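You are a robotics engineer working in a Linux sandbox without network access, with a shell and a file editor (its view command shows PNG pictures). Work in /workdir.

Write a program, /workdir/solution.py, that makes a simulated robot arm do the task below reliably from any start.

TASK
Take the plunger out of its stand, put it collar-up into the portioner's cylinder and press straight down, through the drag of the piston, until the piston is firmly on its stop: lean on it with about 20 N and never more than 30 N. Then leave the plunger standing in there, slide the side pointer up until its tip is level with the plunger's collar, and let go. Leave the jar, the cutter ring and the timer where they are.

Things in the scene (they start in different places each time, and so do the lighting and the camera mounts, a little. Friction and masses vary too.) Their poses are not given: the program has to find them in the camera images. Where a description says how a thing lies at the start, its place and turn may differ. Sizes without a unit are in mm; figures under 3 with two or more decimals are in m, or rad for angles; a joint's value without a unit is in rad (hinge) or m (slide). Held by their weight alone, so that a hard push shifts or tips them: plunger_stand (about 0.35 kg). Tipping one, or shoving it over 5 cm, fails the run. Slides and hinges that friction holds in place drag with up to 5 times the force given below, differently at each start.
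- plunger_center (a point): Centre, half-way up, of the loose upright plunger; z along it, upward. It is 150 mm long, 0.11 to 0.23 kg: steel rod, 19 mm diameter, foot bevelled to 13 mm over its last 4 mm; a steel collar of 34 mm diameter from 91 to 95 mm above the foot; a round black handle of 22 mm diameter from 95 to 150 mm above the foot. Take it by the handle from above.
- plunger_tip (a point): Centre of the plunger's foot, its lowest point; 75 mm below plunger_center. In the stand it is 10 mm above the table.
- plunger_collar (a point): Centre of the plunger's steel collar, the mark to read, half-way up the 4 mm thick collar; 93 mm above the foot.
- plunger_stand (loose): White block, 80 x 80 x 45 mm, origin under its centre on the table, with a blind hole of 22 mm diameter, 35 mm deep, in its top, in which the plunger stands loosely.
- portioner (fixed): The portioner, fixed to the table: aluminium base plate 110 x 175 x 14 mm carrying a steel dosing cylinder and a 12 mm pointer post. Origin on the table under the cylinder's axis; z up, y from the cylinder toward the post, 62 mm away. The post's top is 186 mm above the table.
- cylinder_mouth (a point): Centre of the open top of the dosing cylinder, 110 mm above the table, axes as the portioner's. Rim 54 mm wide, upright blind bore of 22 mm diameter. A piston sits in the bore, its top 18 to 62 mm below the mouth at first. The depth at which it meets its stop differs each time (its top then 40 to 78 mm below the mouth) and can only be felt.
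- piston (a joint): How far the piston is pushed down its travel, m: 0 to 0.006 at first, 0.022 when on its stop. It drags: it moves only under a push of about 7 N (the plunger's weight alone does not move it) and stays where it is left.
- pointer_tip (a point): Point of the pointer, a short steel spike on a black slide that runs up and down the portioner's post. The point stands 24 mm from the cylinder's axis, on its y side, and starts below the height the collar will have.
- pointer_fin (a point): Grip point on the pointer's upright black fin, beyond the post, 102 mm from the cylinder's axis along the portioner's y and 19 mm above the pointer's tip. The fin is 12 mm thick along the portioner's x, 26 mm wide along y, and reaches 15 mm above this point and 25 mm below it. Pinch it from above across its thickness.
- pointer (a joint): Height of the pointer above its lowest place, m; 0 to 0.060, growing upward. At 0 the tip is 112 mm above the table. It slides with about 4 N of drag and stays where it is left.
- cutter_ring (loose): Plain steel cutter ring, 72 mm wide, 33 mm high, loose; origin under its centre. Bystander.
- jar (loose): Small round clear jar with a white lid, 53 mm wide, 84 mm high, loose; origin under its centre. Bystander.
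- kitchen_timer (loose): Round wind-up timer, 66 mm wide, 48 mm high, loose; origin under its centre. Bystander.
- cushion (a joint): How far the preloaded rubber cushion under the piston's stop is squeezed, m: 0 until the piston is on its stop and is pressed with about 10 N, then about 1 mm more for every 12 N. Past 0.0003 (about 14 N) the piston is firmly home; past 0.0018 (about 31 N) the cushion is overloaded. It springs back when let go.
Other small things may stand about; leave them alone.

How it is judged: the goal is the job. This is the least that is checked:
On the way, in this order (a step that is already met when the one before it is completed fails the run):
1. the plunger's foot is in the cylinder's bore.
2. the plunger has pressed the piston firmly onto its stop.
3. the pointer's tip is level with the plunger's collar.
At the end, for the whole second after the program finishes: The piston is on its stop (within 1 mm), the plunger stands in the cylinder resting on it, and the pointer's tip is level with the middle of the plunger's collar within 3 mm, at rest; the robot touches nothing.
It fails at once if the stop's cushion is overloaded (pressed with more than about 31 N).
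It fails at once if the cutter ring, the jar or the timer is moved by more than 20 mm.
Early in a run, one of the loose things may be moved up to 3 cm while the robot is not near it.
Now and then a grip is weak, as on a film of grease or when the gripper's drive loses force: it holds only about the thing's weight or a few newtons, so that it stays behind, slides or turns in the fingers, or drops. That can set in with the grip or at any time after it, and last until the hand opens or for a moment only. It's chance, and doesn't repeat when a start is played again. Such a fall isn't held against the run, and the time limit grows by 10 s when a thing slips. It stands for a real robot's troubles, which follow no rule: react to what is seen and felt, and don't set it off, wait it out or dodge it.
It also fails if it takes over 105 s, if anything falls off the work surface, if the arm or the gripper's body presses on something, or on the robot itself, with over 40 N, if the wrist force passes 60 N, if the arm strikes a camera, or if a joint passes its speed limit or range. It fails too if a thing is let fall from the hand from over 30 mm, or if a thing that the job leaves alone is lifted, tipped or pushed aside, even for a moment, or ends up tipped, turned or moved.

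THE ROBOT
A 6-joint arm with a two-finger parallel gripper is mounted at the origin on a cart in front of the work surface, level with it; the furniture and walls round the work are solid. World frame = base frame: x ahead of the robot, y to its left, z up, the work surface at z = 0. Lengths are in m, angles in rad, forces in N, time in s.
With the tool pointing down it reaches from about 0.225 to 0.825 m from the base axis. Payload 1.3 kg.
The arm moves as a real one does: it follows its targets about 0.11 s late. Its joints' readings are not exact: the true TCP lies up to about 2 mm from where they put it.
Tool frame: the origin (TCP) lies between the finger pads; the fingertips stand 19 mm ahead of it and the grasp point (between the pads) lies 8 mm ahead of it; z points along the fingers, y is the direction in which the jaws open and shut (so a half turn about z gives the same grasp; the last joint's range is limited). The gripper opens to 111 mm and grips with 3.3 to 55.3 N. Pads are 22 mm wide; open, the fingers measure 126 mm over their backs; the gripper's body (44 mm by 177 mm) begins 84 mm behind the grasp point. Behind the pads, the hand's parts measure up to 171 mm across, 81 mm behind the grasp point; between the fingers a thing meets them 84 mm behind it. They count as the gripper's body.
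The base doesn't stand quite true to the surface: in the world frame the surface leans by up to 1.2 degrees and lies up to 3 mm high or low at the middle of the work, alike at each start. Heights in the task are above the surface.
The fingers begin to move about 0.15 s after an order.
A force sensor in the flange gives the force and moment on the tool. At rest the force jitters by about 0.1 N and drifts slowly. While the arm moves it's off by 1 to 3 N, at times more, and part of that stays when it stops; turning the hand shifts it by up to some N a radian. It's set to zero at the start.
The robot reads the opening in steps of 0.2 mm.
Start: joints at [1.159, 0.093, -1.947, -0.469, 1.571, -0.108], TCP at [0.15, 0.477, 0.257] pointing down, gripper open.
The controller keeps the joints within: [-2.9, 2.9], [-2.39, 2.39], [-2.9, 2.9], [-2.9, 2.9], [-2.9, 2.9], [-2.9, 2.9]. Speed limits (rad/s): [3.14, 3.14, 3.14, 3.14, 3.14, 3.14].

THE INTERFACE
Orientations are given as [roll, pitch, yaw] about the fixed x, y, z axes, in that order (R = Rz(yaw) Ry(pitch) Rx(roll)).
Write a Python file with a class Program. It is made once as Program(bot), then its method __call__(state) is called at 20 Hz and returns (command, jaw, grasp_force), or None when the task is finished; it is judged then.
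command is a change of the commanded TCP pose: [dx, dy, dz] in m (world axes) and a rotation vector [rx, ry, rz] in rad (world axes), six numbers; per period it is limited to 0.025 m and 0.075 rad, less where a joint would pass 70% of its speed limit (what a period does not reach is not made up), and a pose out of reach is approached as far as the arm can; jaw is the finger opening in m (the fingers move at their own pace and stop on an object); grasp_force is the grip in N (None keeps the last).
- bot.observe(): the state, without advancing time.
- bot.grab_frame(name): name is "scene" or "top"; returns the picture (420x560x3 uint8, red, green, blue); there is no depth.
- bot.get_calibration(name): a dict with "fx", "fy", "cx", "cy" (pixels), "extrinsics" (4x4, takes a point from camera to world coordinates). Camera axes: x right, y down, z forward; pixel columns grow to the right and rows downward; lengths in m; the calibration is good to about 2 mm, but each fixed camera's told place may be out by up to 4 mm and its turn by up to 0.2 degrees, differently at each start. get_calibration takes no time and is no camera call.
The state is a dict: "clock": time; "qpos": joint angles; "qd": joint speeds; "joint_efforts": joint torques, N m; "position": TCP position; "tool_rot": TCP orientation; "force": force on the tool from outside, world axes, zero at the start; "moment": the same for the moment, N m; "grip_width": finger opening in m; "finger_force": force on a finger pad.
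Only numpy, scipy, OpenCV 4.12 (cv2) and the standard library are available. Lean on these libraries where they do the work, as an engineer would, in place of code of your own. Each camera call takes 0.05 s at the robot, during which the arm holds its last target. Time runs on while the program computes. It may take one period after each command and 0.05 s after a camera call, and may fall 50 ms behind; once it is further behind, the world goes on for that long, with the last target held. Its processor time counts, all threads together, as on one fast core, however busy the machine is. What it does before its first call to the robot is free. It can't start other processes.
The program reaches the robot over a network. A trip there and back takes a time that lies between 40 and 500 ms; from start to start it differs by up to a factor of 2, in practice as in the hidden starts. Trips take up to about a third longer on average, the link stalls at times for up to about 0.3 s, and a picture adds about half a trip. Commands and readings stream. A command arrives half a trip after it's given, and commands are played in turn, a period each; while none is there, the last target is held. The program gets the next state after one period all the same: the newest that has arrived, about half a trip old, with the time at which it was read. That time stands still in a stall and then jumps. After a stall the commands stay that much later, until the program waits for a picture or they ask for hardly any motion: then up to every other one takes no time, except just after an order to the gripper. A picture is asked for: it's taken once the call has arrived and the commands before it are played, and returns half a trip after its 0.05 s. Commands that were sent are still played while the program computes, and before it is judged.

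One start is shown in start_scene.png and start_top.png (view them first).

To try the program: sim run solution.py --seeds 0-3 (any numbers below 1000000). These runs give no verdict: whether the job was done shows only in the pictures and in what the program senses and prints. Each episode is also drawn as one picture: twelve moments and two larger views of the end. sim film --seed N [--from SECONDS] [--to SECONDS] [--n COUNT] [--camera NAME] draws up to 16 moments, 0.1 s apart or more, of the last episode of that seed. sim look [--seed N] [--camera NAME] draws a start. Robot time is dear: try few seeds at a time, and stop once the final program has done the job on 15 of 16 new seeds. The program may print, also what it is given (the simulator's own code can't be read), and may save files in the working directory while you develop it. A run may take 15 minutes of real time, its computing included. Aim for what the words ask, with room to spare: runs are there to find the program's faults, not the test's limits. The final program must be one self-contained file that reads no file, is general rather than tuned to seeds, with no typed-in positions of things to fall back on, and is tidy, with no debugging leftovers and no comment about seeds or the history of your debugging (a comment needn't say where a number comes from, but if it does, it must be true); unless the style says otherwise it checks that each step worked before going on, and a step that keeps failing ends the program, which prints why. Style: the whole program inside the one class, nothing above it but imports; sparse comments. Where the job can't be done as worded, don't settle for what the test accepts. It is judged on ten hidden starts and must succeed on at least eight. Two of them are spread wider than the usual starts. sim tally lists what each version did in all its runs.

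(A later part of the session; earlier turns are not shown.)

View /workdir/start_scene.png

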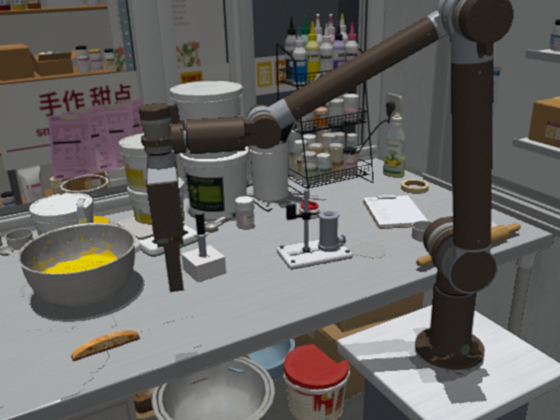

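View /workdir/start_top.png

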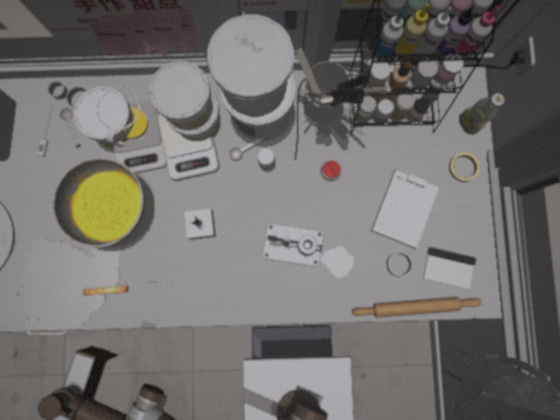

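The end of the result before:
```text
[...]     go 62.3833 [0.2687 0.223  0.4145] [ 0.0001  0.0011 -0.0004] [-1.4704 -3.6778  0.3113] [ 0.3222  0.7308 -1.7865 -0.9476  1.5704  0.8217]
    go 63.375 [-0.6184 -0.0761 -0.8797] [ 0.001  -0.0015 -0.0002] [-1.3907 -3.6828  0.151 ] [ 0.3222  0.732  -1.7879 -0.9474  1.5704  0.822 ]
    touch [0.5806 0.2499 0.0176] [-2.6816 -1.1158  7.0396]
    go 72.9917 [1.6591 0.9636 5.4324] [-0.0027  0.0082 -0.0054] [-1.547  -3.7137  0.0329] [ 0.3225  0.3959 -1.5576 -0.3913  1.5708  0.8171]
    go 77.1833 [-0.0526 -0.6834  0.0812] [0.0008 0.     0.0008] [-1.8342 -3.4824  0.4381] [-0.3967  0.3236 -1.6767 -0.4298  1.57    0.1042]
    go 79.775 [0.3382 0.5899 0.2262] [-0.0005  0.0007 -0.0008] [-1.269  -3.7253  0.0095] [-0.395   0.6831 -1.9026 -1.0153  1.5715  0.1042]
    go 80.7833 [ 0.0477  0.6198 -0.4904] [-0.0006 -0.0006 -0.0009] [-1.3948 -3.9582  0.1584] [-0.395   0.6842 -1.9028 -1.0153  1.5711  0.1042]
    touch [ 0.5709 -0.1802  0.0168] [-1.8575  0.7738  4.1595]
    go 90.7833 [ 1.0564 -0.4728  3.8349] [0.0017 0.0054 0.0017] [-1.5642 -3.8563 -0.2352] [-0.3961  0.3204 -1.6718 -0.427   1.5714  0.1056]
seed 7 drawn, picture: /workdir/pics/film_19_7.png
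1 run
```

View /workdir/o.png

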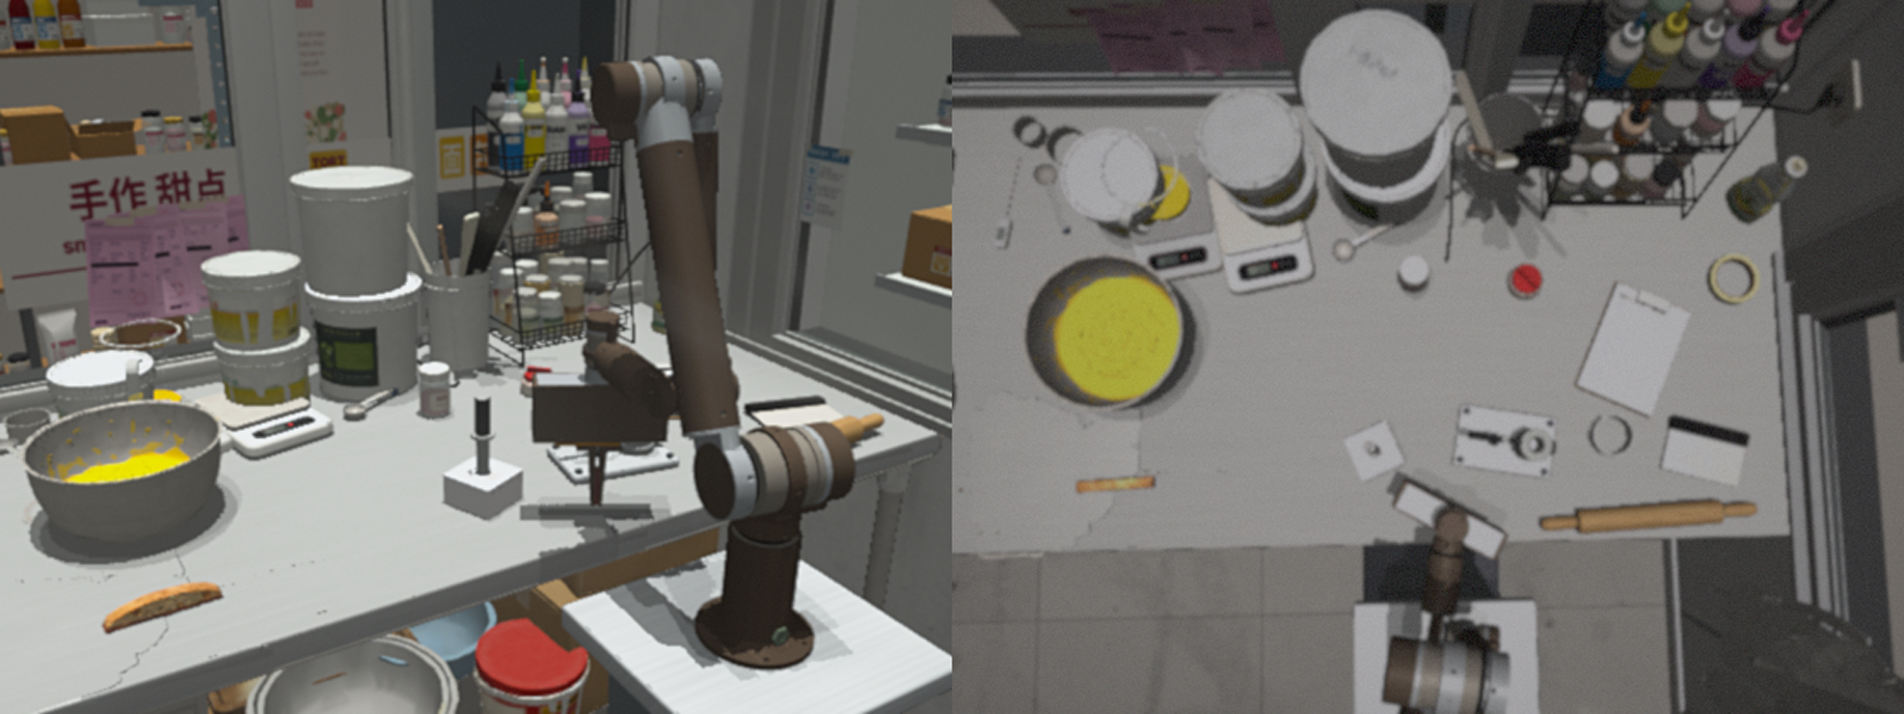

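```bash
cd /workdir; python3 -c "
import pickle,numpy as np
np.set_printoptions(precision=2,suppress=True,linewidth=200)
l,p=pickle.load(open('touch.pkl','rb'))
o=np.array([.15,.477,.257])
for i,(s,c) in enumerate(l):
    t=s['clock']
    if (28.5<t<33.6 or 47<t<54) and i%2==0 or (i<90 and i%6==0) or 40.5<t<44 and i%3==0: print(i,'%.2f'%t,(c+o)*1e3,(c+o-s['position'])*1e3,s['force'],s['moment'])
t=np.array([s['clock'] for s,c in l]); print(np.sort(np.diff(t))[-20:], np.percentile(np.arange(len(t))*.05-t,[0,25,50,75,100]))
"
```

```text
0 0.00 [150. 477. 257.] [3.9  0.72 7.34] [0. 0. 0.] [ 0.01 -0.   -0.01]
6 0.19 [153.82 473.75 257.01] [ 7.68 -2.79  6.88] [-0.15  0.15  0.68] [ 0.01  0.01 -0.01]
12 0.49 [164.36 464.8  257.03] [ 13.48 -10.99   1.89] [-0.31  0.47 -0.09] [-0.    0.01 -0.02]
18 0.79 [180.23 451.31 257.06] [ 18.04 -16.12  -1.35] [-0.48 -0.7  -0.77] [-0.    0.02 -0.  ]
24 1.08 [200.03 434.48 257.09] [ 23.05 -20.11  -1.27] [-0.08  0.01 -0.38] [-0.01  0.01 -0.01]
30 1.27 [222.38 415.49 257.13] [ 33.52 -29.01  -1.27] [ 0.45 -0.45  0.26] [-0.02  0.   -0.  ]
36 1.68 [245.89 395.51 257.18] [ 31.84 -28.25  -0.96] [-0.08 -1.77  0.19] [-0.05  0.01  0.  ]
42 1.99 [269.17 375.73 257.22] [ 35.52 -30.28  -1.05] [ 0.84 -1.5  -0.54] [-0.05 -0.   -0.  ]
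48 2.29 [290.82 357.32 257.26] [ 33.63 -28.71  -1.08] [-0.26 -1.83 -0.01] [-0.06  0.01 -0.03]
54 2.59 [309.47 341.48 257.29] [ 29.57 -25.39  -1.19] [-1.07 -3.16  0.52] [-0.07  0.04 -0.04]
60 2.87 [323.71 329.37 257.32] [ 24.98 -21.69  -1.29] [-0.46 -2.71 -0.14] [-0.05  0.03 -0.03]
66 3.19 [332.17 322.19 257.33] [ 15.81 -12.98  -1.25] [-1.26 -3.52  0.5 ] [-0.08  0.05 -0.03]
72 3.49 [333.9  320.72 257.34] [ 6.73 -3.85 -1.26] [-1.65 -3.34  0.37] [-0.1   0.04 -0.04]
78 3.80 [333.9  320.72 257.34] [ 1.26  0.2  -0.52] [-1.59 -3.65 -0.17] [-0.08  0.06 -0.06]
84 4.08 [333.9  320.72 257.34] [ 0.61 -0.08 -0.43] [-1.79 -3.46  0.07] [-0.05  0.06 -0.04]
558 28.57 [310.34  -0.08  21.63] [ 0.46 -0.03 -1.6 ] [-1.66 -3.37  0.64] [-0.1   0.03 -0.04]
560 28.69 [310.34  -0.08  21.33] [ 0.44 -0.03 -1.55] [-1.66 -3.55  0.47] [-0.08  0.03 -0.04]
562 28.78 [310.34  -0.08  21.03] [ 0.44 -0.04 -1.57] [-1.57 -3.44  0.27] [-0.08  0.04 -0.03]
564 28.88 [310.34  -0.08  20.73] [ 0.45 -0.03 -1.58] [-1.6  -3.29  0.38] [-0.08  0.05 -0.06]
566 28.98 [310.34  -0.08  20.43] [ 0.45 -0.02 -1.6 ] [-1.65 -3.55  0.38] [-0.09  0.04 -0.03]
568 29.08 [310.34  -0.08  20.13] [ 0.43 -0.02 -1.59] [-1.46 -3.36  0.47] [-0.08  0.04 -0.04]
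570 29.18 [310.34  -0.08  19.83] [ 0.45 -0.03 -1.6 ] [-1.26 -3.46  0.28] [-0.08  0.04 -0.04]
572 29.29 [310.34  -0.08  19.53] [ 0.43 -0.02 -1.56] [-1.58 -3.54  0.18] [-0.09  0.06 -0.04]
574 29.38 [310.34  -0.08  19.23] [ 0.43 -0.03 -1.58] [-1.46 -3.43  0.39] [-0.09  0.05 -0.03]
576 29.48 [310.34  -0.08  18.93] [ 0.44 -0.02 -1.58] [-1.32 -3.38  0.46] [-0.1   0.05 -0.04]
578 29.58 [310.34  -0.08  18.63] [ 0.44 -0.03 -1.58] [-1.51 -3.43  0.25] [-0.1   0.05 -0.04]
580 29.69 [310.34  -0.08  18.33] [ 0.44 -0.04 -1.55] [-1.57 -3.41  0.24] [-0.09  0.05 -0.05]
582 29.77 [310.34  -0.08  18.03] [ 0.42 -0.03 -1.64] [-1.7  -3.59  0.26] [-0.1   0.06 -0.02]
584 29.88 [310.34  -0.08  17.73] [ 0.45 -0.03 -1.58] [-1.45 -3.47  0.13] [-0.1   0.05 -0.04]
586 29.98 [310.34  -0.08  17.43] [ 0.45 -0.03 -1.58] [-1.68 -3.33  0.48] [-0.1   0.05 -0.06]
588 30.07 [310.34  -0.08  17.13] [ 0.43 -0.03 -1.61] [-1.49 -3.26  0.35] [-0.09  0.05 -0.04]
590 30.18 [310.34  -0.08  16.83] [ 0.45 -0.03 -1.67] [-2.27 -3.35  1.58] [-0.07  0.12 -0.04]
592 30.28 [310.34  -0.08  16.68] [ 0.45 -0.03 -1.79] [-3.34 -2.99  4.89] [-0.02  0.4  -0.03]
594 30.38 [310.34  -0.08  16.68] [ 0.46 -0.03 -1.77] [-4.54 -3.14  7.79] [ 0.03  0.65 -0.04]
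596 30.48 [310.34  -0.08  16.68] [ 0.45 -0.1  -1.77] [-4.95 -3.01 10.16] [ 0.03  0.78 -0.04]
598 30.57 [310.34  -0.08  16.68] [ 0.45 -0.21 -1.78] [-4.91 -2.99 11.26] [ 0.04  0.8  -0.05]
600 30.69 [310.34  -0.08  16.68] [ 0.44 -0.22 -1.77] [-5.64 -2.79 11.88] [ 0.05  0.89 -0.04]
602 30.79 [310.34  -0.08  16.68] [ 0.43 -0.24 -1.78] [-5.38 -3.08 11.59] [ 0.01  0.86 -0.05]
604 30.88 [310.34  -0.08  16.68] [ 0.43 -0.24 -1.78] [-5.38 -3.13 11.37] [ 0.    0.86 -0.04]
606 30.98 [310.34  -0.08  16.28] [ 0.45 -0.23 -2.18] [-5.53 -3.   11.74] [ 0.01  0.87 -0.05]
608 31.09 [310.34  -0.08  16.28] [ 0.43 -0.24 -2.18] [-5.41 -3.11 11.38] [-0.    0.85 -0.04]
610 31.18 [310.34  -0.08  16.28] [ 0.47 -0.24 -2.17] [-5.42 -3.14 11.46] [ 0.01  0.88 -0.05]
612 31.28 [310.34  -0.08  16.28] [ 0.46 -0.24 -2.17] [-6.26 -3.11 13.5 ] [ 0.04  1.03 -0.08]
614 31.37 [310.34  -0.08  16.28] [ 0.46 -0.25 -2.17] [-6.5  -3.06 14.57] [ 0.03  1.09 -0.05]
616 31.48 [310.34  -0.08  16.28] [ 0.45 -0.24 -2.17] [-6.35 -2.85 14.53] [ 0.04  1.09 -0.04]
618 31.58 [310.34  -0.08  16.28] [ 0.46 -0.24 -2.17] [-6.54 -3.04 14.52] [ 0.05  1.09 -0.06]
620 31.68 [310.34  -0.08  15.88] [ 0.46 -0.23 -2.57] [-6.39 -3.06 14.45] [ 0.06  1.08 -0.05]
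622 31.79 [310.34  -0.08  15.88] [ 0.46 -0.23 -2.57] [-6.34 -3.   14.69] [ 0.03  1.09 -0.05]
624 31.88 [310.34  -0.08  15.88] [ 0.46 -0.24 -2.57] [-6.47 -2.92 14.35] [ 0.04  1.13 -0.04]
626 31.98 [310.34  -0.08  15.88] [ 0.46 -0.24 -2.56] [-7.68 -2.86 17.58] [ 0.07  1.31 -0.06]
628 32.08 [310.34  -0.08  15.88] [ 0.46 -0.23 -2.56] [-7.53 -2.95 17.86] [ 0.09  1.31 -0.05]
630 32.19 [310.34  -0.08  15.88] [ 0.46 -0.24 -2.55] [-7.63 -2.73 17.82] [ 0.09  1.33 -0.06]
632 32.27 [310.34  -0.08  15.48] [ 0.47 -0.25 -2.95] [-7.5  -2.87 17.9 ] [ 0.1   1.31 -0.07]
634 32.39 [310.34  -0.08  15.48] [ 0.47 -0.25 -2.95] [-7.41 -2.81 17.82] [ 0.08  1.32 -0.05]
636 32.48 [310.34  -0.08  15.48] [ 0.48 -0.25 -2.95] [-7.54 -2.8  17.85] [ 0.07  1.33 -0.07]
638 32.58 [310.34  -0.08  15.48] [ 0.47 -0.23 -2.94] [-8.97 -2.72 20.41] [ 0.11  1.6  -0.05]
640 32.67 [310.34  -0.08  15.48] [ 0.49 -0.25 -2.93] [-8.61 -2.66 20.98] [ 0.13  1.57 -0.06]
642 32.78 [310.34  -0.08  15.48] [ 0.48 -0.24 -2.94] [-8.73 -2.76 21.17] [ 0.12  1.56 -0.06]
644 32.86 [310.34  -0.08  15.48] [ 0.49 -0.24 -2.93] [-8.63 -2.64 21.11] [ 0.12  1.57 -0.05]
646 32.98 [310.34  -0.08  19.48] [ 0.5  -0.25  1.06] [-8.57 -2.54 21.03] [ 0.12  1.55 -0.05]
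648 33.08 [310.34  -0.08  23.48] [ 0.51 -0.26  5.07] [-8.61 -2.61 21.08] [ 0.11  1.56 -0.05]
650 33.18 [310.34  -0.08  23.48] [ 0.49 -0.24  5.07] [-8.69 -2.76 21.18] [ 0.13  1.58 -0.06]
652 33.28 [310.34  -0.08  23.48] [ 0.45 -0.22  4.94] [-0.65 -3.79  3.63] [-0.13 -0.09 -0.04]
654 33.38 [310.34  -0.08  23.48] [ 3.69 -0.97  3.28] [-0.07 -3.85 -0.3 ] [-0.11 -0.02 -0.04]
656 33.48 [310.34  -0.08  23.48] [ 2.6  -3.34  1.52] [-0.95 -3.66  0.41] [-0.09  0.03 -0.04]
658 33.58 [310.34  -0.08  23.48] [ 2.37 -2.74  0.92] [-1.49 -3.6  -0.11] [-0.1   0.03 -0.02]
798 40.57 [600.52  -0.13  96.92] [ -0.92  -0.19 -65.67] [-1.41 -3.53 -0.16] [-0.09  0.04 -0.05]
801 40.73 [600.49  -0.13  73.43] [ -0.92  -0.22 -59.15] [-2.05 -3.69  0.19] [-0.09  0.05 -0.04]
804 40.88 [600.48  -0.14  53.95] [ -0.92  -0.21 -52.12] [-1.53 -3.39 -0.55] [-0.08  0.06 -0.05]
807 41.03 [600.46  -0.14  39.98] [ -0.87  -0.23 -41.6 ] [-0.41 -3.84  0.5 ] [-0.1   0.06 -0.05]
810 41.18 [600.45  -0.14  33.04] [ -0.78  -0.21 -27.6 ] [-1.52 -3.26  0.68] [-0.07  0.04 -0.06]
813 41.33 [600.45  -0.14  32.55] [ -0.42  -0.24 -12.86] [-1.91 -3.71  0.6 ] [-0.09  0.06 -0.06]
816 41.48 [600.45  -0.14  32.55] [ 0.16 -0.3  -2.78] [-1.54 -3.53  0.04] [-0.09  0.04 -0.05]
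819 41.63 [600.45  -0.14  32.55] [ 0.09 -0.32 -0.9 ] [-1.82 -3.22  0.28] [-0.1   0.05 -0.04]
822 41.77 [600.45  -0.14  32.55] [ 0.13 -0.31 -0.87] [-1.8  -3.35  0.04] [-0.1   0.05 -0.04]
825 41.93 [600.45  -0.14  32.55] [ 0.26 -0.33 -0.78] [-1.59 -3.43  0.07] [-0.08  0.05 -0.04]
828 42.08 [600.43  -0.17  32.5 ] [ 0.31 -0.35 -0.77] [-1.85 -3.62  0.16] [-0.11  0.04 -0.05]
831 42.21 [600.31  -0.31  32.26] [ 0.21 -0.46 -1.01] [-1.76 -3.56  0.06] [-0.1   0.06 -0.04]
834 42.38 [600.31  -0.31  32.26] [ 0.23 -0.42 -0.99] [-1.86 -3.68  0.03] [-0.09  0.07 -0.03]
837 42.54 [600.31  -0.31  32.26] [ 0.52 -0.34 -0.26] [-1.66 -3.69 -0.02] [-0.1   0.07 -0.04]
840 42.67 [600.31  -0.31  32.26] [ 0.49 -0.3  -0.26] [-1.71 -3.51  0.32] [-0.11  0.06 -0.04]
843 42.83 [600.31  -0.31  32.26] [ 0.48 -0.32 -0.27] [-1.76 -3.65  0.15] [-0.1   0.06 -0.05]
846 42.97 [600.31  -0.31  32.26] [ 0.47 -0.3  -0.26] [-1.58 -3.88 -0.04] [-0.09  0.05 -0.04]
849 43.12 [600.31  -0.31  31.96] [ 0.48 -0.3  -0.56] [-1.77 -3.59  0.21] [-0.11  0.06 -0.04]
852 43.27 [600.31  -0.31  31.51] [ 0.46 -0.32 -1.02] [-1.65 -3.6   0.17] [-0.09  0.05 -0.03]
855 43.36 [600.31  -0.31  31.06] [ 0.44 -0.3  -1.5 ] [-1.83 -3.44  0.13] [-0.1   0.04 -0.03]
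858 43.36 [600.31  -0.31  30.61] [ 0.44 -0.3  -1.95] [-1.83 -3.44  0.13] [-0.1   0.04 -0.03]
861 43.73 [600.31  -0.31  30.16] [ 0.07 -0.28 -2.6 ] [-1.63 -3.4   0.13] [-0.1   0.05 -0.04]
864 43.88 [600.31  -0.31  29.71] [ 0.72 -0.36 -1.81] [-1.91 -3.76 -0.07] [-0.09  0.05 -0.05]
928 47.09 [600.31  -0.31  20.11] [ 0.63  0.13 -1.89] [-1.56 -3.63 -0.25] [-0.09  0.04 -0.03]
930 47.17 [600.31  -0.31  19.81] [ 0.6   0.13 -2.  ] [-1.64 -3.38  0.13] [-0.08  0.05 -0.04]
932 47.27 [600.31  -0.31  19.51] [ 0.57  0.15 -2.01] [-1.67 -3.57  0.06] [-0.1   0.05 -0.05]
934 47.39 [600.31  -0.31  19.21] [ 0.53  0.16 -1.97] [-1.62 -3.44  0.45] [-0.09  0.04 -0.03]
936 47.49 [600.31  -0.31  18.91] [ 0.54  0.18 -1.96] [-1.58 -3.62  0.17] [-0.09  0.05 -0.03]
938 47.57 [600.31  -0.31  18.61] [ 0.5   0.17 -2.07] [-1.36 -3.58  0.04] [-0.07  0.05 -0.04]
940 47.68 [600.31  -0.31  18.31] [ 0.48  0.19 -2.03] [-1.42 -3.47  0.23] [-0.09  0.04 -0.03]
942 47.77 [600.31  -0.31  18.01] [ 0.44  0.18 -2.09] [-1.42 -3.34  0.02] [-0.09  0.04 -0.03]
944 47.86 [600.31  -0.31  17.71] [ 0.45  0.18 -2.14] [-1.46 -3.56  0.36] [-0.09  0.05 -0.04]
946 47.98 [600.31  -0.31  17.41] [ 0.4   0.18 -2.09] [-1.68 -3.56  0.08] [-0.08  0.04 -0.05]
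948 48.07 [600.31  -0.31  17.11] [ 0.4   0.19 -2.13] [-1.55 -3.42  0.13] [-0.1   0.04 -0.05]
950 48.18 [600.31  -0.31  16.81] [ 0.37  0.22 -2.12] [-1.7  -3.35  0.08] [-0.09  0.02 -0.04]
952 48.29 [600.31  -0.31  16.51] [ 0.34  0.18 -2.1 ] [-1.61 -3.53  0.2 ] [-0.09  0.05 -0.04]
954 48.39 [600.31  -0.31  16.21] [ 0.31  0.2  -2.13] [-1.7  -3.46  0.1 ] [-0.1   0.04 -0.04]
956 48.48 [600.31  -0.31  15.91] [ 0.3   0.2  -2.14] [-1.64 -3.35  0.13] [-0.09  0.06 -0.04]
958 48.58 [600.31  -0.31  15.61] [ 0.29  0.19 -2.17] [-1.49 -3.79  0.06] [-0.09  0.05 -0.03]
960 48.68 [600.31  -0.31  15.31] [ 0.28  0.21 -2.15] [-1.56 -3.29 -0.  ] [-0.09  0.04 -0.04]
962 48.78 [600.31  -0.31  15.01] [ 0.23  0.22 -2.2 ] [-1.5  -3.5   0.46] [-0.09  0.04 -0.06]
964 48.88 [600.31  -0.31  14.71] [ 0.35  0.2  -2.26] [-1.76 -3.72  1.29] [-0.09  0.1  -0.07]
966 48.99 [600.31  -0.31  14.56] [ 0.33  0.2  -2.42] [-2.76 -3.42  2.47] [-0.07  0.31 -0.04]
968 49.08 [600.31  -0.31  14.56] [ 0.32  0.2  -2.4 ] [-4.17 -3.37  4.63] [-0.03  0.64 -0.03]
970 49.18 [600.31  -0.31  14.56] [ 0.31  0.19 -2.36] [-5.9  -3.27  7.01] [-0.02  1.   -0.04]
972 49.28 [600.31  -0.31  14.56] [ 0.32  0.17 -2.35] [-7.13 -3.1   8.86] [ 0.02  1.27 -0.05]
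974 49.38 [600.31  -0.31  14.56] [ 0.3   0.17 -2.36] [-7.83 -3.    9.92] [ 0.03  1.44 -0.04]
976 49.48 [600.31  -0.31  14.56] [ 0.32  0.17 -2.33] [-8.36 -2.9  10.29] [ 0.04  1.51 -0.03]
978 49.58 [600.31  -0.31  14.56] [ 0.3   0.17 -2.34] [-8.48 -3.11 10.26] [ 0.04  1.49 -0.05]
980 49.67 [600.31  -0.31  14.16] [ 0.31  0.18 -2.74] [-8.33 -2.92 10.17] [ 0.04  1.52 -0.02]
982 49.76 [600.31  -0.31  14.16] [ 0.33  0.18 -2.73] [-8.25 -3.15 10.31] [ 0.03  1.51 -0.05]
984 49.88 [600.31  -0.31  14.16] [ 0.31  0.19 -2.75] [-8.22 -3.06 10.46] [ 0.03  1.51 -0.05]
986 49.98 [600.31  -0.31  14.16] [ 0.32  0.19 -2.72] [-8.48 -2.87 10.48] [ 0.05  1.55 -0.02]
988 50.08 [600.31  -0.31  14.16] [ 0.32  0.19 -2.72] [-8.54 -3.03 10.22] [ 0.04  1.6  -0.02]
990 50.18 [600.31  -0.31  14.16] [ 0.32  0.16 -2.74] [-8.7  -3.06 10.5 ] [ 0.03  1.6  -0.04]
992 50.27 [600.31  -0.31  14.16] [ 0.31  0.17 -2.73] [-8.7  -2.99 10.17] [ 0.05  1.62 -0.03]
994 50.38 [600.31  -0.31  13.76] [ 0.32  0.18 -3.12] [-8.75 -3.06 10.2 ] [ 0.05  1.6  -0.05]
996 50.48 [600.31  -0.31  13.76] [ 0.31  0.16 -3.13] [-8.7  -3.06 10.41] [ 0.04  1.61 -0.05]
998 50.58 [600.31  -0.31  13.76] [ 0.33  0.2  -3.12] [-9.01 -3.09 10.83] [ 0.05  1.67 -0.04]
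1000 50.68 [600.31  -0.31  13.76] [ 0.33  0.15 -3.08] [-11.38  -2.74  13.84] [ 0.11  2.16 -0.04]
1002 50.78 [600.31  -0.31  13.76] [ 0.32  0.16 -3.08] [-11.59  -2.88  14.18] [ 0.1   2.23 -0.04]
1004 50.86 [600.31  -0.31  13.76] [ 0.31  0.17 -3.09] [-11.76  -2.79  14.04] [ 0.11  2.21 -0.04]
1006 50.97 [600.31  -0.31  13.36] [ 0.3   0.17 -3.52] [-11.79  -2.84  13.98] [ 0.11  2.22 -0.04]
1008 51.08 [600.31  -0.31  13.36] [ 0.31  0.17 -3.49] [-11.57  -2.61  14.06] [ 0.12  2.21 -0.04]
1010 51.17 [600.31  -0.31  13.36] [ 0.31  0.17 -3.49] [-11.55  -2.87  14.15] [ 0.11  2.22 -0.04]
1012 51.28 [600.31  -0.31  13.36] [ 0.3   0.19 -3.5 ] [-11.7   -2.59  13.9 ] [ 0.11  2.24 -0.04]
1014 51.36 [600.31  -0.31  13.36] [ 0.33  0.16 -3.48] [-11.14  -2.9   13.88] [ 0.1   2.11 -0.04]
1016 51.46 [600.31  -0.31  13.36] [ 0.33  0.18 -3.5 ] [-11.17  -2.86  13.7 ] [ 0.09  2.12 -0.03]
1018 51.58 [600.31  -0.31  13.36] [ 0.32  0.18 -3.52] [-11.16  -2.78  13.67] [ 0.11  2.11 -0.04]
1020 51.67 [600.31  -0.31  12.96] [ 0.32  0.18 -3.9 ] [-10.97  -2.93  13.92] [ 0.09  2.11 -0.05]
1022 51.77 [600.31  -0.31  12.96] [ 0.34  0.16 -3.9 ] [-11.21  -2.77  13.59] [ 0.11  2.09 -0.03]
1024 51.88 [600.31  -0.31  12.96] [ 0.3   0.18 -3.9 ] [-11.64  -2.79  14.8 ] [ 0.11  2.23 -0.04]
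1026 51.98 [600.31  -0.31  12.96] [ 0.32  0.2  -3.88] [-13.81  -2.52  17.32] [ 0.14  2.68 -0.04]
1028 52.08 [600.31  -0.31  12.96] [ 0.3   0.18 -3.88] [-13.95  -2.62  17.53] [ 0.14  2.71 -0.04]
1030 52.18 [600.31  -0.31  12.96] [ 0.32  0.17 -3.86] [-13.93  -2.63  17.33] [ 0.15  2.72 -0.04]
1032 52.28 [600.31  -0.31  12.56] [ 0.31  0.16 -4.28] [-13.95  -2.68  17.42] [ 0.15  2.71 -0.06]
1034 52.38 [600.31  -0.31  12.56] [ 0.3   0.18 -4.28] [-14.05  -2.91  17.51] [ 0.14  2.7  -0.03]
1036 52.47 [600.31  -0.31  12.56] [ 0.32  0.17 -4.26] [-14.01  -2.66  17.49] [ 0.15  2.71 -0.06]
1038 52.56 [600.31  -0.31  12.56] [ 0.32  0.16 -4.27] [-14.11  -2.69  17.44] [ 0.14  2.71 -0.05]
1040 52.67 [600.31  -0.31  12.56] [ 0.32  0.16 -4.27] [-14.47  -2.41  17.66] [ 0.16  2.82 -0.04]
1042 52.77 [600.31  -0.31  12.56] [ 0.3   0.17 -4.29] [-14.52  -2.5   17.4 ] [ 0.15  2.82 -0.06]
1044 52.88 [600.31  -0.31  12.56] [ 0.32  0.18 -4.27] [-14.75  -2.63  17.38] [ 0.16  2.81 -0.05]
1046 52.98 [600.31  -0.31  12.16] [ 0.31  0.19 -4.67] [-14.51  -2.44  17.48] [ 0.15  2.81 -0.05]
1048 53.08 [600.31  -0.31  12.16] [ 0.32  0.16 -4.65] [-14.56  -2.49  17.57] [ 0.16  2.82 -0.04]
1050 53.17 [600.31  -0.31  12.16] [ 0.31  0.18 -4.67] [-14.59  -2.67  17.37] [ 0.17  2.8  -0.04]
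1052 53.28 [600.31  -0.31  12.16] [ 0.33  0.17 -4.63] [-16.59  -2.38  20.71] [ 0.19  3.2  -0.04]
1054 53.38 [600.31  -0.31  12.16] [ 0.31  0.16 -4.65] [-16.55  -2.35  20.91] [ 0.2   3.21 -0.05]
1056 53.47 [600.31  -0.31  12.16] [ 0.31  0.17 -4.65] [-16.49  -2.31  20.68] [ 0.2   3.2  -0.04]
1058 53.58 [600.31  -0.31  14.16] [ 0.33  0.18 -2.63] [-16.6   -2.36  20.94] [ 0.2   3.2  -0.05]
1060 53.69 [600.31  -0.31  18.16] [0.32 0.17 1.36] [-16.59  -2.49  20.86] [ 0.19  3.21 -0.06]
1062 53.78 [600.31  -0.31  20.16] [0.32 0.15 3.35] [-16.53  -2.41  21.04] [ 0.21  3.2  -0.03]
1064 53.89 [600.31  -0.31  20.16] [0.33 0.16 3.38] [-16.63  -2.42  20.98] [ 0.2   3.21 -0.05]
1066 53.98 [600.31  -0.31  20.16] [0.34 0.19 3.3 ] [-8.82 -2.86 13.08] [ 0.07  1.57 -0.05]
[0.08 0.08 0.08 0.08 0.08 0.08 0.08 0.08 0.08 0.08 0.09 0.1  0.12 0.14 0.17 0.17 0.22 0.26 0.26 0.84] [-0.69 -0.68 -0.67  0.1   0.33]
```

```bash
cd /workdir; cat > vis.py <<'E'
import cv2
import numpy as np
from scipy import ndimage, optimize
from scipy.spatial.transform import Rotation


class Program:
    # Solids in mm: (x, y, radius or (half x, half y), z from, z to, darker than its surroundings).
    SCREWS = [(x, y, 5, 14, 16, True) for x in (-43, 43) for y in (-43, 108)]
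    PORTIONER = SCREWS + [(0, 32.5, (55, 87.5), 0, 14, False), (0, 0, 24, 22, 106, False),
                          (0, 0, 27, 106, 110, False), (0, 0, 12, 110, 110, False),
                          (0, 62, 6, 24, 186, False), (0, 62, 10, 14, 24, True)]
    POINTER = [(0, 62, 11, -8, 8, True), (0, 102, (6, 13), -6, 34, True)]
    STAND = [(0, 0, (40, 40), 0, 45, False)]
    PLUNGER = [(0, 0, 9.5, 4, 91, False), (0, 0, 17, 91, 95, False), (0, 0, 11, 95, 150, True)]

    # ---- vision ----

    def picture(self, name):
        image = self.bot.grab_frame(name).astype(np.float32)
        cal = self.bot.get_calibration(name)
        pose = np.asarray(cal["extrinsics"])
        return {"image": cv2.GaussianBlur(image, (0, 0), 0.8 if name == "top" else 0.5),
                "rot": pose[:3, :3], "eye": pose[:3, 3],
                "focal": np.array([cal["fx"], cal["fy"]]), "centre": np.array([cal["cx"], cal["cy"]])}

    @staticmethod
    def project(view, points):
        local = (points - view["eye"]) @ view["rot"]
        return local[..., :2] / local[..., 2:] * view["focal"] + view["centre"]

    @staticmethod
    def sample(image, pixels, how=cv2.INTER_LINEAR):
        return cv2.remap(image, pixels.astype(np.float32), None, how, borderMode=cv2.BORDER_REPLICATE)

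    @staticmethod
    def turn(yaw):
        c, s = np.cos(yaw), np.sin(yaw)
        return np.array([[c, -s, 0], [s, c, 0], [0, 0, 1]])

    @staticmethod
    def raised(solids, z):
        return [(x, y, size, low + z * 1e3, high + z * 1e3, dark) for x, y, size, low, high, dark in solids]

    def outline(self, view, solids, origin, yaw=0.0, hidden_by=()):
        """Visible edge points of the solids, with their normals in the picture."""
        rot = self.turn(yaw)
        eye = (view["eye"] - origin) @ rot * 1e3
        rows = []
        for x, y, size, low, high, dark in solids:
            if np.isscalar(size):
                angle = np.linspace(0, 2 * np.pi, max(12, int(size * 2)), endpoint=False)
                ring = size * np.c_[np.cos(angle), np.sin(angle)]
                side = np.array([y - eye[1], eye[0] - x])
                uprights = np.outer([1, -1], side * size / np.linalg.norm(side))
            else:
                ring = uprights = np.array([[1, 1], [-1, 1], [-1, -1], [1, -1]]) * size
            lines = [((*a, z), (*b, z)) for z in {low, high} for a, b in zip(ring, np.roll(ring, 1, 0))]
            lines += [((*a, low), (*a, high)) for a in uprights if high - low > 5]
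            for a, b in np.array(lines) + (x, y, 0):
                count = max(1, int(np.linalg.norm(b - a) / 3))
                rows += [(*(a + (b - a) * (i + 0.5) / count), *(b - a), x, y, (low + high) / 2, dark)
                         for i in range(count)]
        points, tangent, middle, dark = np.split(np.array(rows), [3, 6, 9], axis=1)
        sight = (eye - points) / np.linalg.norm(eye - points, axis=1, keepdims=True)
        rays = points[:, None] + sight[:, None] * np.r_[1.5:12:1.5, 12:160:4][:, None]
        seen = np.ones(len(points), bool)
        for x, y, size, low, high, _ in [*solids, *hidden_by]:
            dx, dy = np.abs(rays[..., 0] - x), np.abs(rays[..., 1] - y)
            inside = np.hypot(dx, dy) < size - 0.3 if np.isscalar(size) else (dx < size[0]) & (dy < size[1])
            seen &= ~(inside & (rays[..., 2] > low) & (rays[..., 2] < high)).any(1)
        tangent = tangent / np.linalg.norm(tangent, axis=1, keepdims=True)
        at, ahead, inner = (self.project(view, p @ rot.T / 1e3 + origin) for p in (points, points + tangent, middle))
        normal = (ahead - at) @ np.array([[0, 1], [-1, 0]])
        weight = np.linalg.norm(normal, axis=1) + 1e-9
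        normal *= (np.where(((at - inner) * normal).sum(1) < 0, -1, 1) / weight)[:, None]
        return {"points": points[seen] / 1e3, "normal": normal[seen], "dark": dark[seen, 0] > 0,
                "weight": weight[seen] * (1 + dark[seen, 0])}

    def support(self, view, edges, origin, yaw=0.0, shift=0.0, how=cv2.INTER_LANCZOS4):
        """Mean edge strength, 0 to 1, under an outline; origin or shift may hold several trials."""
        points = edges["points"] @ self.turn(yaw).T + np.reshape(origin, (-1, 1, 3))
        at = self.project(view, points) + (np.reshape(shift, (-1, 1, 2)) if np.ndim(shift) else 0)
        step = (self.sample(view["image"], at + 0.6 * edges["normal"], how)
                - self.sample(view["image"], at - 0.6 * edges["normal"], how))
        strength = np.where(edges["dark"], np.maximum(step.mean(2), 0), np.sqrt((step ** 2).mean(2)))
        return strength / (strength + np.where(edges["dark"], 25, 12)) @ edges["weight"] / edges["weight"].sum()

    @staticmethod
    def maximise(score, start, steps):
        steps = np.asarray(steps, float)
        simplex = np.vstack([np.zeros(len(steps)), np.eye(len(steps))])
        best = optimize.minimize(lambda u: -float(np.sum(score(start + u * steps))), simplex[0], method="Nelder-Mead",
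                                 options={"initial_simplex": simplex, "xatol": 0.05, "fatol": 1e-3})
        return start + best.x * steps, -best.fun

    def best_shift(self, view, edges, origin, yaw, reach, around=(0, 0)):
        span = np.arange(-reach, reach + 0.1, 0.75)
        shifts = np.dstack(np.meshgrid(span, span)).reshape(-1, 2) + around
        start = shifts[self.support(view, edges, origin, yaw, shifts, cv2.INTER_LINEAR).argmax()]
        return self.maximise(lambda s: self.support(view, edges, origin, yaw, s), start, [0.4, 0.4])

    @staticmethod
    def work_area(z):
        x, y = np.meshgrid(np.arange(0.24, 0.76, 0.002), np.arange(-0.42, 0.48, 0.002))
        return np.dstack([x, y, np.full_like(x, z)])

    @staticmethod
    def offset(image, by):
        move = np.array([[1, 0, -by[0] / 0.002], [0, 1, -by[1] / 0.002]])
        return cv2.warpAffine(image, move, image.shape[::-1])

    @staticmethod
    def peaks(score, count):
        cells = np.argwhere(score == ndimage.maximum_filter(score, 15))
        return [tuple(c) for c in cells[np.argsort(-score[tuple(cells.T)])[:count]]]

    def dark_spots(self, top, area, sigma):
        grey = np.log(top["image"].mean(2) + 10)
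        blurred = cv2.GaussianBlur(grey, (0, 0), sigma)
        xx, yy, xy = (cv2.Sobel(blurred, -1, *order, scale=0.25) for order in ((2, 0), (0, 2), (1, 1)))
        spot = np.maximum((xx + yy) / 2 - np.hypot((xx - yy) / 2, xy), 0) * sigma ** 2
        return self.sample(spot / (spot + 0.015), self.project(top, area))

    def find_portioner(self, top, scene):
        area = self.work_area(0.015)
        spots = cv2.dilate(self.dark_spots(top, area, 1.0), np.ones((2, 2)))
        screws = np.array([(x, y - 32.5, 0) for x, y, *_ in self.SCREWS]) / 1e3
        yaws = np.radians(np.arange(-90, 90, 2))
        scores = np.array([sum(self.offset(spots, s) for s in screws @ self.turn(yaw).T) for yaw in yaws])
        found = []
        for cell in self.peaks(scores.max(0), 4):
            for yaw in yaws[scores[:, cell[0], cell[1]].argmax()] + np.array([0, np.pi]):
                origin = area[cell] - self.turn(yaw) @ (0, 0.0325, 0.015)
                found.append(self.fit(top, scene, self.PORTIONER, origin, yaw))
        return found

    def find_stand(self, top, scene):
        area = self.work_area(0.045)
        flat = self.sample(top["image"], self.project(top, area))
        gx, gy = (cv2.Sobel(flat, -1, *order, scale=0.2) for order in ((1, 0), (0, 1)))
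        yaws = np.radians(np.arange(0, 90, 6))
        scores = []
        for yaw in yaws:
            sides = []
            for across, along in (self.turn(yaw).T[:2], self.turn(yaw).T[1::-1]):
                edge = np.sqrt(cv2.transform((gx * float(across[0]) + gy * float(across[1])) ** 2, np.ones((1, 3)) / 3))
                line = np.zeros((35, 35), np.float32)
                cv2.line(line, *(tuple(np.round(17 + k * along[:2]).astype(int).tolist()) for k in (-16, 16)), 1.0)
                edge = cv2.filter2D(edge / (edge + 5), -1, line / line.sum())
                sides += [self.offset(edge, k * across) for k in (-0.04, 0.04)]
            scores.append(np.mean(sides, 0) + np.min(sides, 0))
        scores = np.array(scores)
        handle = cv2.dilate(self.dark_spots(top, self.work_area(0.13), 2.0), np.ones((3, 3)))
        solids = self.STAND + self.raised(self.PLUNGER, 0.01)
        return [self.fit(top, scene, solids, area[cell] * (1, 1, 0), yaws[scores[:, cell[0], cell[1]].argmax()])
                for cell in self.peaks(scores.max(0) + 0.5 * handle, 6)]

    def fit(self, top, scene, solids, origin, yaw):
        """Pose from the top camera, and the shift in pixels that makes the scene camera agree with it."""
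        edges = self.outline(top, solids, origin, yaw)
        pose, above = self.maximise(lambda p: self.support(top, edges, (p[0], p[1], 0), p[2]),
                                    np.r_[origin[:2], yaw], [0.0015, 0.0015, 0.02])
        origin, yaw = np.r_[pose[:2], 0], pose[2]
        shift, aside = self.best_shift(scene, self.outline(scene, solids, origin, yaw), origin, yaw, 6)
        return {"origin": origin, "yaw": yaw, "shift": shift, "score": (above, aside)}
E
cat > tv.py <<'E'
import pickle,glob,cv2,numpy as np,time,sys
from vis import Program
np.set_printoptions(precision=3,suppress=True,linewidth=200)
class Bot:
    def __init__(s,d): s.d=d
    def grab_frame(s,n): return s.d[n]
    def get_calibration(s,n): return s.d[n+'_cal']
def draw(P,v,items,ctr,half=55,k=4):
    c=np.round(P.project(v,ctr)).astype(int)-half
    im=cv2.warpAffine(v['image'],np.array([[k,0,-c[0]*k],[0,k,-c[1]*k]],float),(2*half*k,2*half*k),flags=cv2.INTER_CUBIC).clip(0,255).astype(np.uint8)
    for sol,o,yaw,sh in items:
        e=P.outline(v,sol,o,yaw)
        for p in (P.project(v,e['points']@P.turn(yaw).T+o)+sh-c)*k: cv2.circle(im,(int(round(p[0])),int(round(p[1]))),0,(255,0,0),-1)
    return im
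if __name__=='__main__':
  R=[];I=[]
  for f in sorted(glob.glob('d/p*.pkl')):
    d=pickle.load(open(f,'rb')); P=Program.__new__(Program); P.bot=Bot(d)
    top,sc=P.picture('top'),P.picture('scene')
    t=time.process_time(); a=sorted(P.find_portioner(top,sc),key=lambda r:-sum(r['score'])); t1=time.process_time()
    b=sorted(P.find_stand(top,sc),key=lambda r:-sum(r['score'])); t2=time.process_time()
    for r in (a,b): print(r[0]['origin'][:2],'%.3f'%r[0]['yaw'],r[0]['shift'],np.array(r[0]['score']),np.array(r[1]['score']),end=' | ')
    print('%.2f %.2f'%(t1-t,t2-t1)); R.append((f,a[0],b[0]))
    a=a[0];b=b[0];S=P.STAND+P.raised(P.PLUNGER,.01)
    I.append(np.hstack([draw(P,sc,[(P.PORTIONER,a['origin'],a['yaw'],a['shift'])],a['origin']+(0,.03,.08),50),draw(P,sc,[(S,b['origin'],b['yaw'],b['shift'])],b['origin']+(0,0,.08),50)[:,100:300]]))
  pickle.dump(R,open('R.pkl','wb'))
  cv2.imwrite('o.png',np.vstack([np.hstack(I[i:i+3]) for i in range(0,12,3)])[...,::-1])
E
python3 tv.py
```

View /workdir/o.png

```text
[ 0.573 -0.042] 0.160 [2.113 2.076] [0.407 0.597] [0.347 0.467] | [0.554 0.221] 0.310 [0.35  1.275] [0.409 0.586] [0.389 0.372] | 3.35 2.09
[0.47  0.194] 0.168 [ 0.495 -1.711] [0.423 0.562] [0.378 0.415] | [ 0.467 -0.192] 1.063 [ 0.975 -1.846] [0.477 0.608] [0.323 0.347] | 2.34 1.33
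[0.476 0.286] 0.147 [ 1.928 -0.629] [0.424 0.455] [0.364 0.343] | [ 0.58  -0.038] 0.195 [-0.189  0.607] [0.502 0.496] [0.373 0.322] | 3.53 1.34
[ 0.426 -0.076] -0.130 [ 0.784 -0.041] [0.396 0.629] [0.32  0.448] | [0.549 0.171] 0.851 [-2.127 -0.041] [0.412 0.629] [0.321 0.344] | 1.78 1.40
[0.577 0.218] -0.288 [1.531 1.314] [0.383 0.434] [0.334 0.351] | [ 0.399 -0.155] 1.042 [-1.525  0.215] [0.472 0.513] [0.397 0.364] | 1.18 1.39
[0.463 0.136] -0.275 [3.891 1.348] [0.356 0.56 ] [0.294 0.444] | [ 0.42  -0.223] 0.188 [6.149 0.552] [0.314 0.522] [0.319 0.355] | 1.57 1.25
[ 0.421 -0.094] -0.197 [ 3.646 -0.599] [0.425 0.613] [0.34  0.436] | [0.424 0.111] 1.279 [ 1.799 -0.514] [0.43  0.653] [0.332 0.346] | 1.14 1.42
[0.472 0.252] -0.071 [-0.418 -0.794] [0.371 0.509] [0.294 0.411] | [ 0.56  -0.129] 0.227 [-0.691  0.003] [0.377 0.579] [0.274 0.378] | 1.34 1.34
[0.48  0.159] -0.244 [0.85 3.55] [0.429 0.504] [0.358 0.397] | [ 0.57  -0.047] 1.395 [-0.637  2.431] [0.464 0.525] [0.355 0.37 ] | 1.41 1.24
[0.484 0.067] -0.210 [3.22  0.093] [0.442 0.472] [0.369 0.383] | [ 0.604 -0.149] 0.259 [ 1.414 -0.162] [0.488 0.52 ] [0.338 0.289] | 1.07 1.22
[0.536 0.249] -0.297 [5.052 2.213] [0.509 0.507] [0.443 0.434] | [ 0.606 -0.109] 0.107 [3.56  2.557] [0.447 0.553] [0.43  0.319] | 1.30 1.41
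[ 0.53  -0.151] -0.138 [2.734 0.466] [0.469 0.57 ] [0.397 0.436] | [0.57  0.199] 0.727 [-0.423  0.426] [0.504 0.574] [0.389 0.35 ] | 1.15 1.25
[ 0.576 -0.123] 0.272 [1.432 1.27 ] [0.364 0.533] [0.3   0.422] | [0.549 0.266] 0.066 [0.45  0.778] [0.448 0.56 ] [0.352 0.39 ] | 1.27 1.23
[ 0.507 -0.109] 0.036 [-1.179 -0.314] [0.482 0.576] [0.382 0.414] | [0.517 0.244] 1.149 [-3.338 -0.17 ] [0.511 0.642] [0.342 0.383] | 1.57 1.50
[0.558 0.103] -0.255 [-0.008  0.588] [0.398 0.533] [0.343 0.418] | [ 0.626 -0.134] 1.145 [-0.246 -0.015] [0.409 0.578] [0.33 0.36] | 1.54 1.64
[ 0.425 -0.141] -0.165 [4.325 1.986] [0.419 0.619] [0.303 0.434] | [0.418 0.119] 0.411 [1.049 2.323] [0.395 0.664] [0.348 0.341] | 1.57 1.58
```

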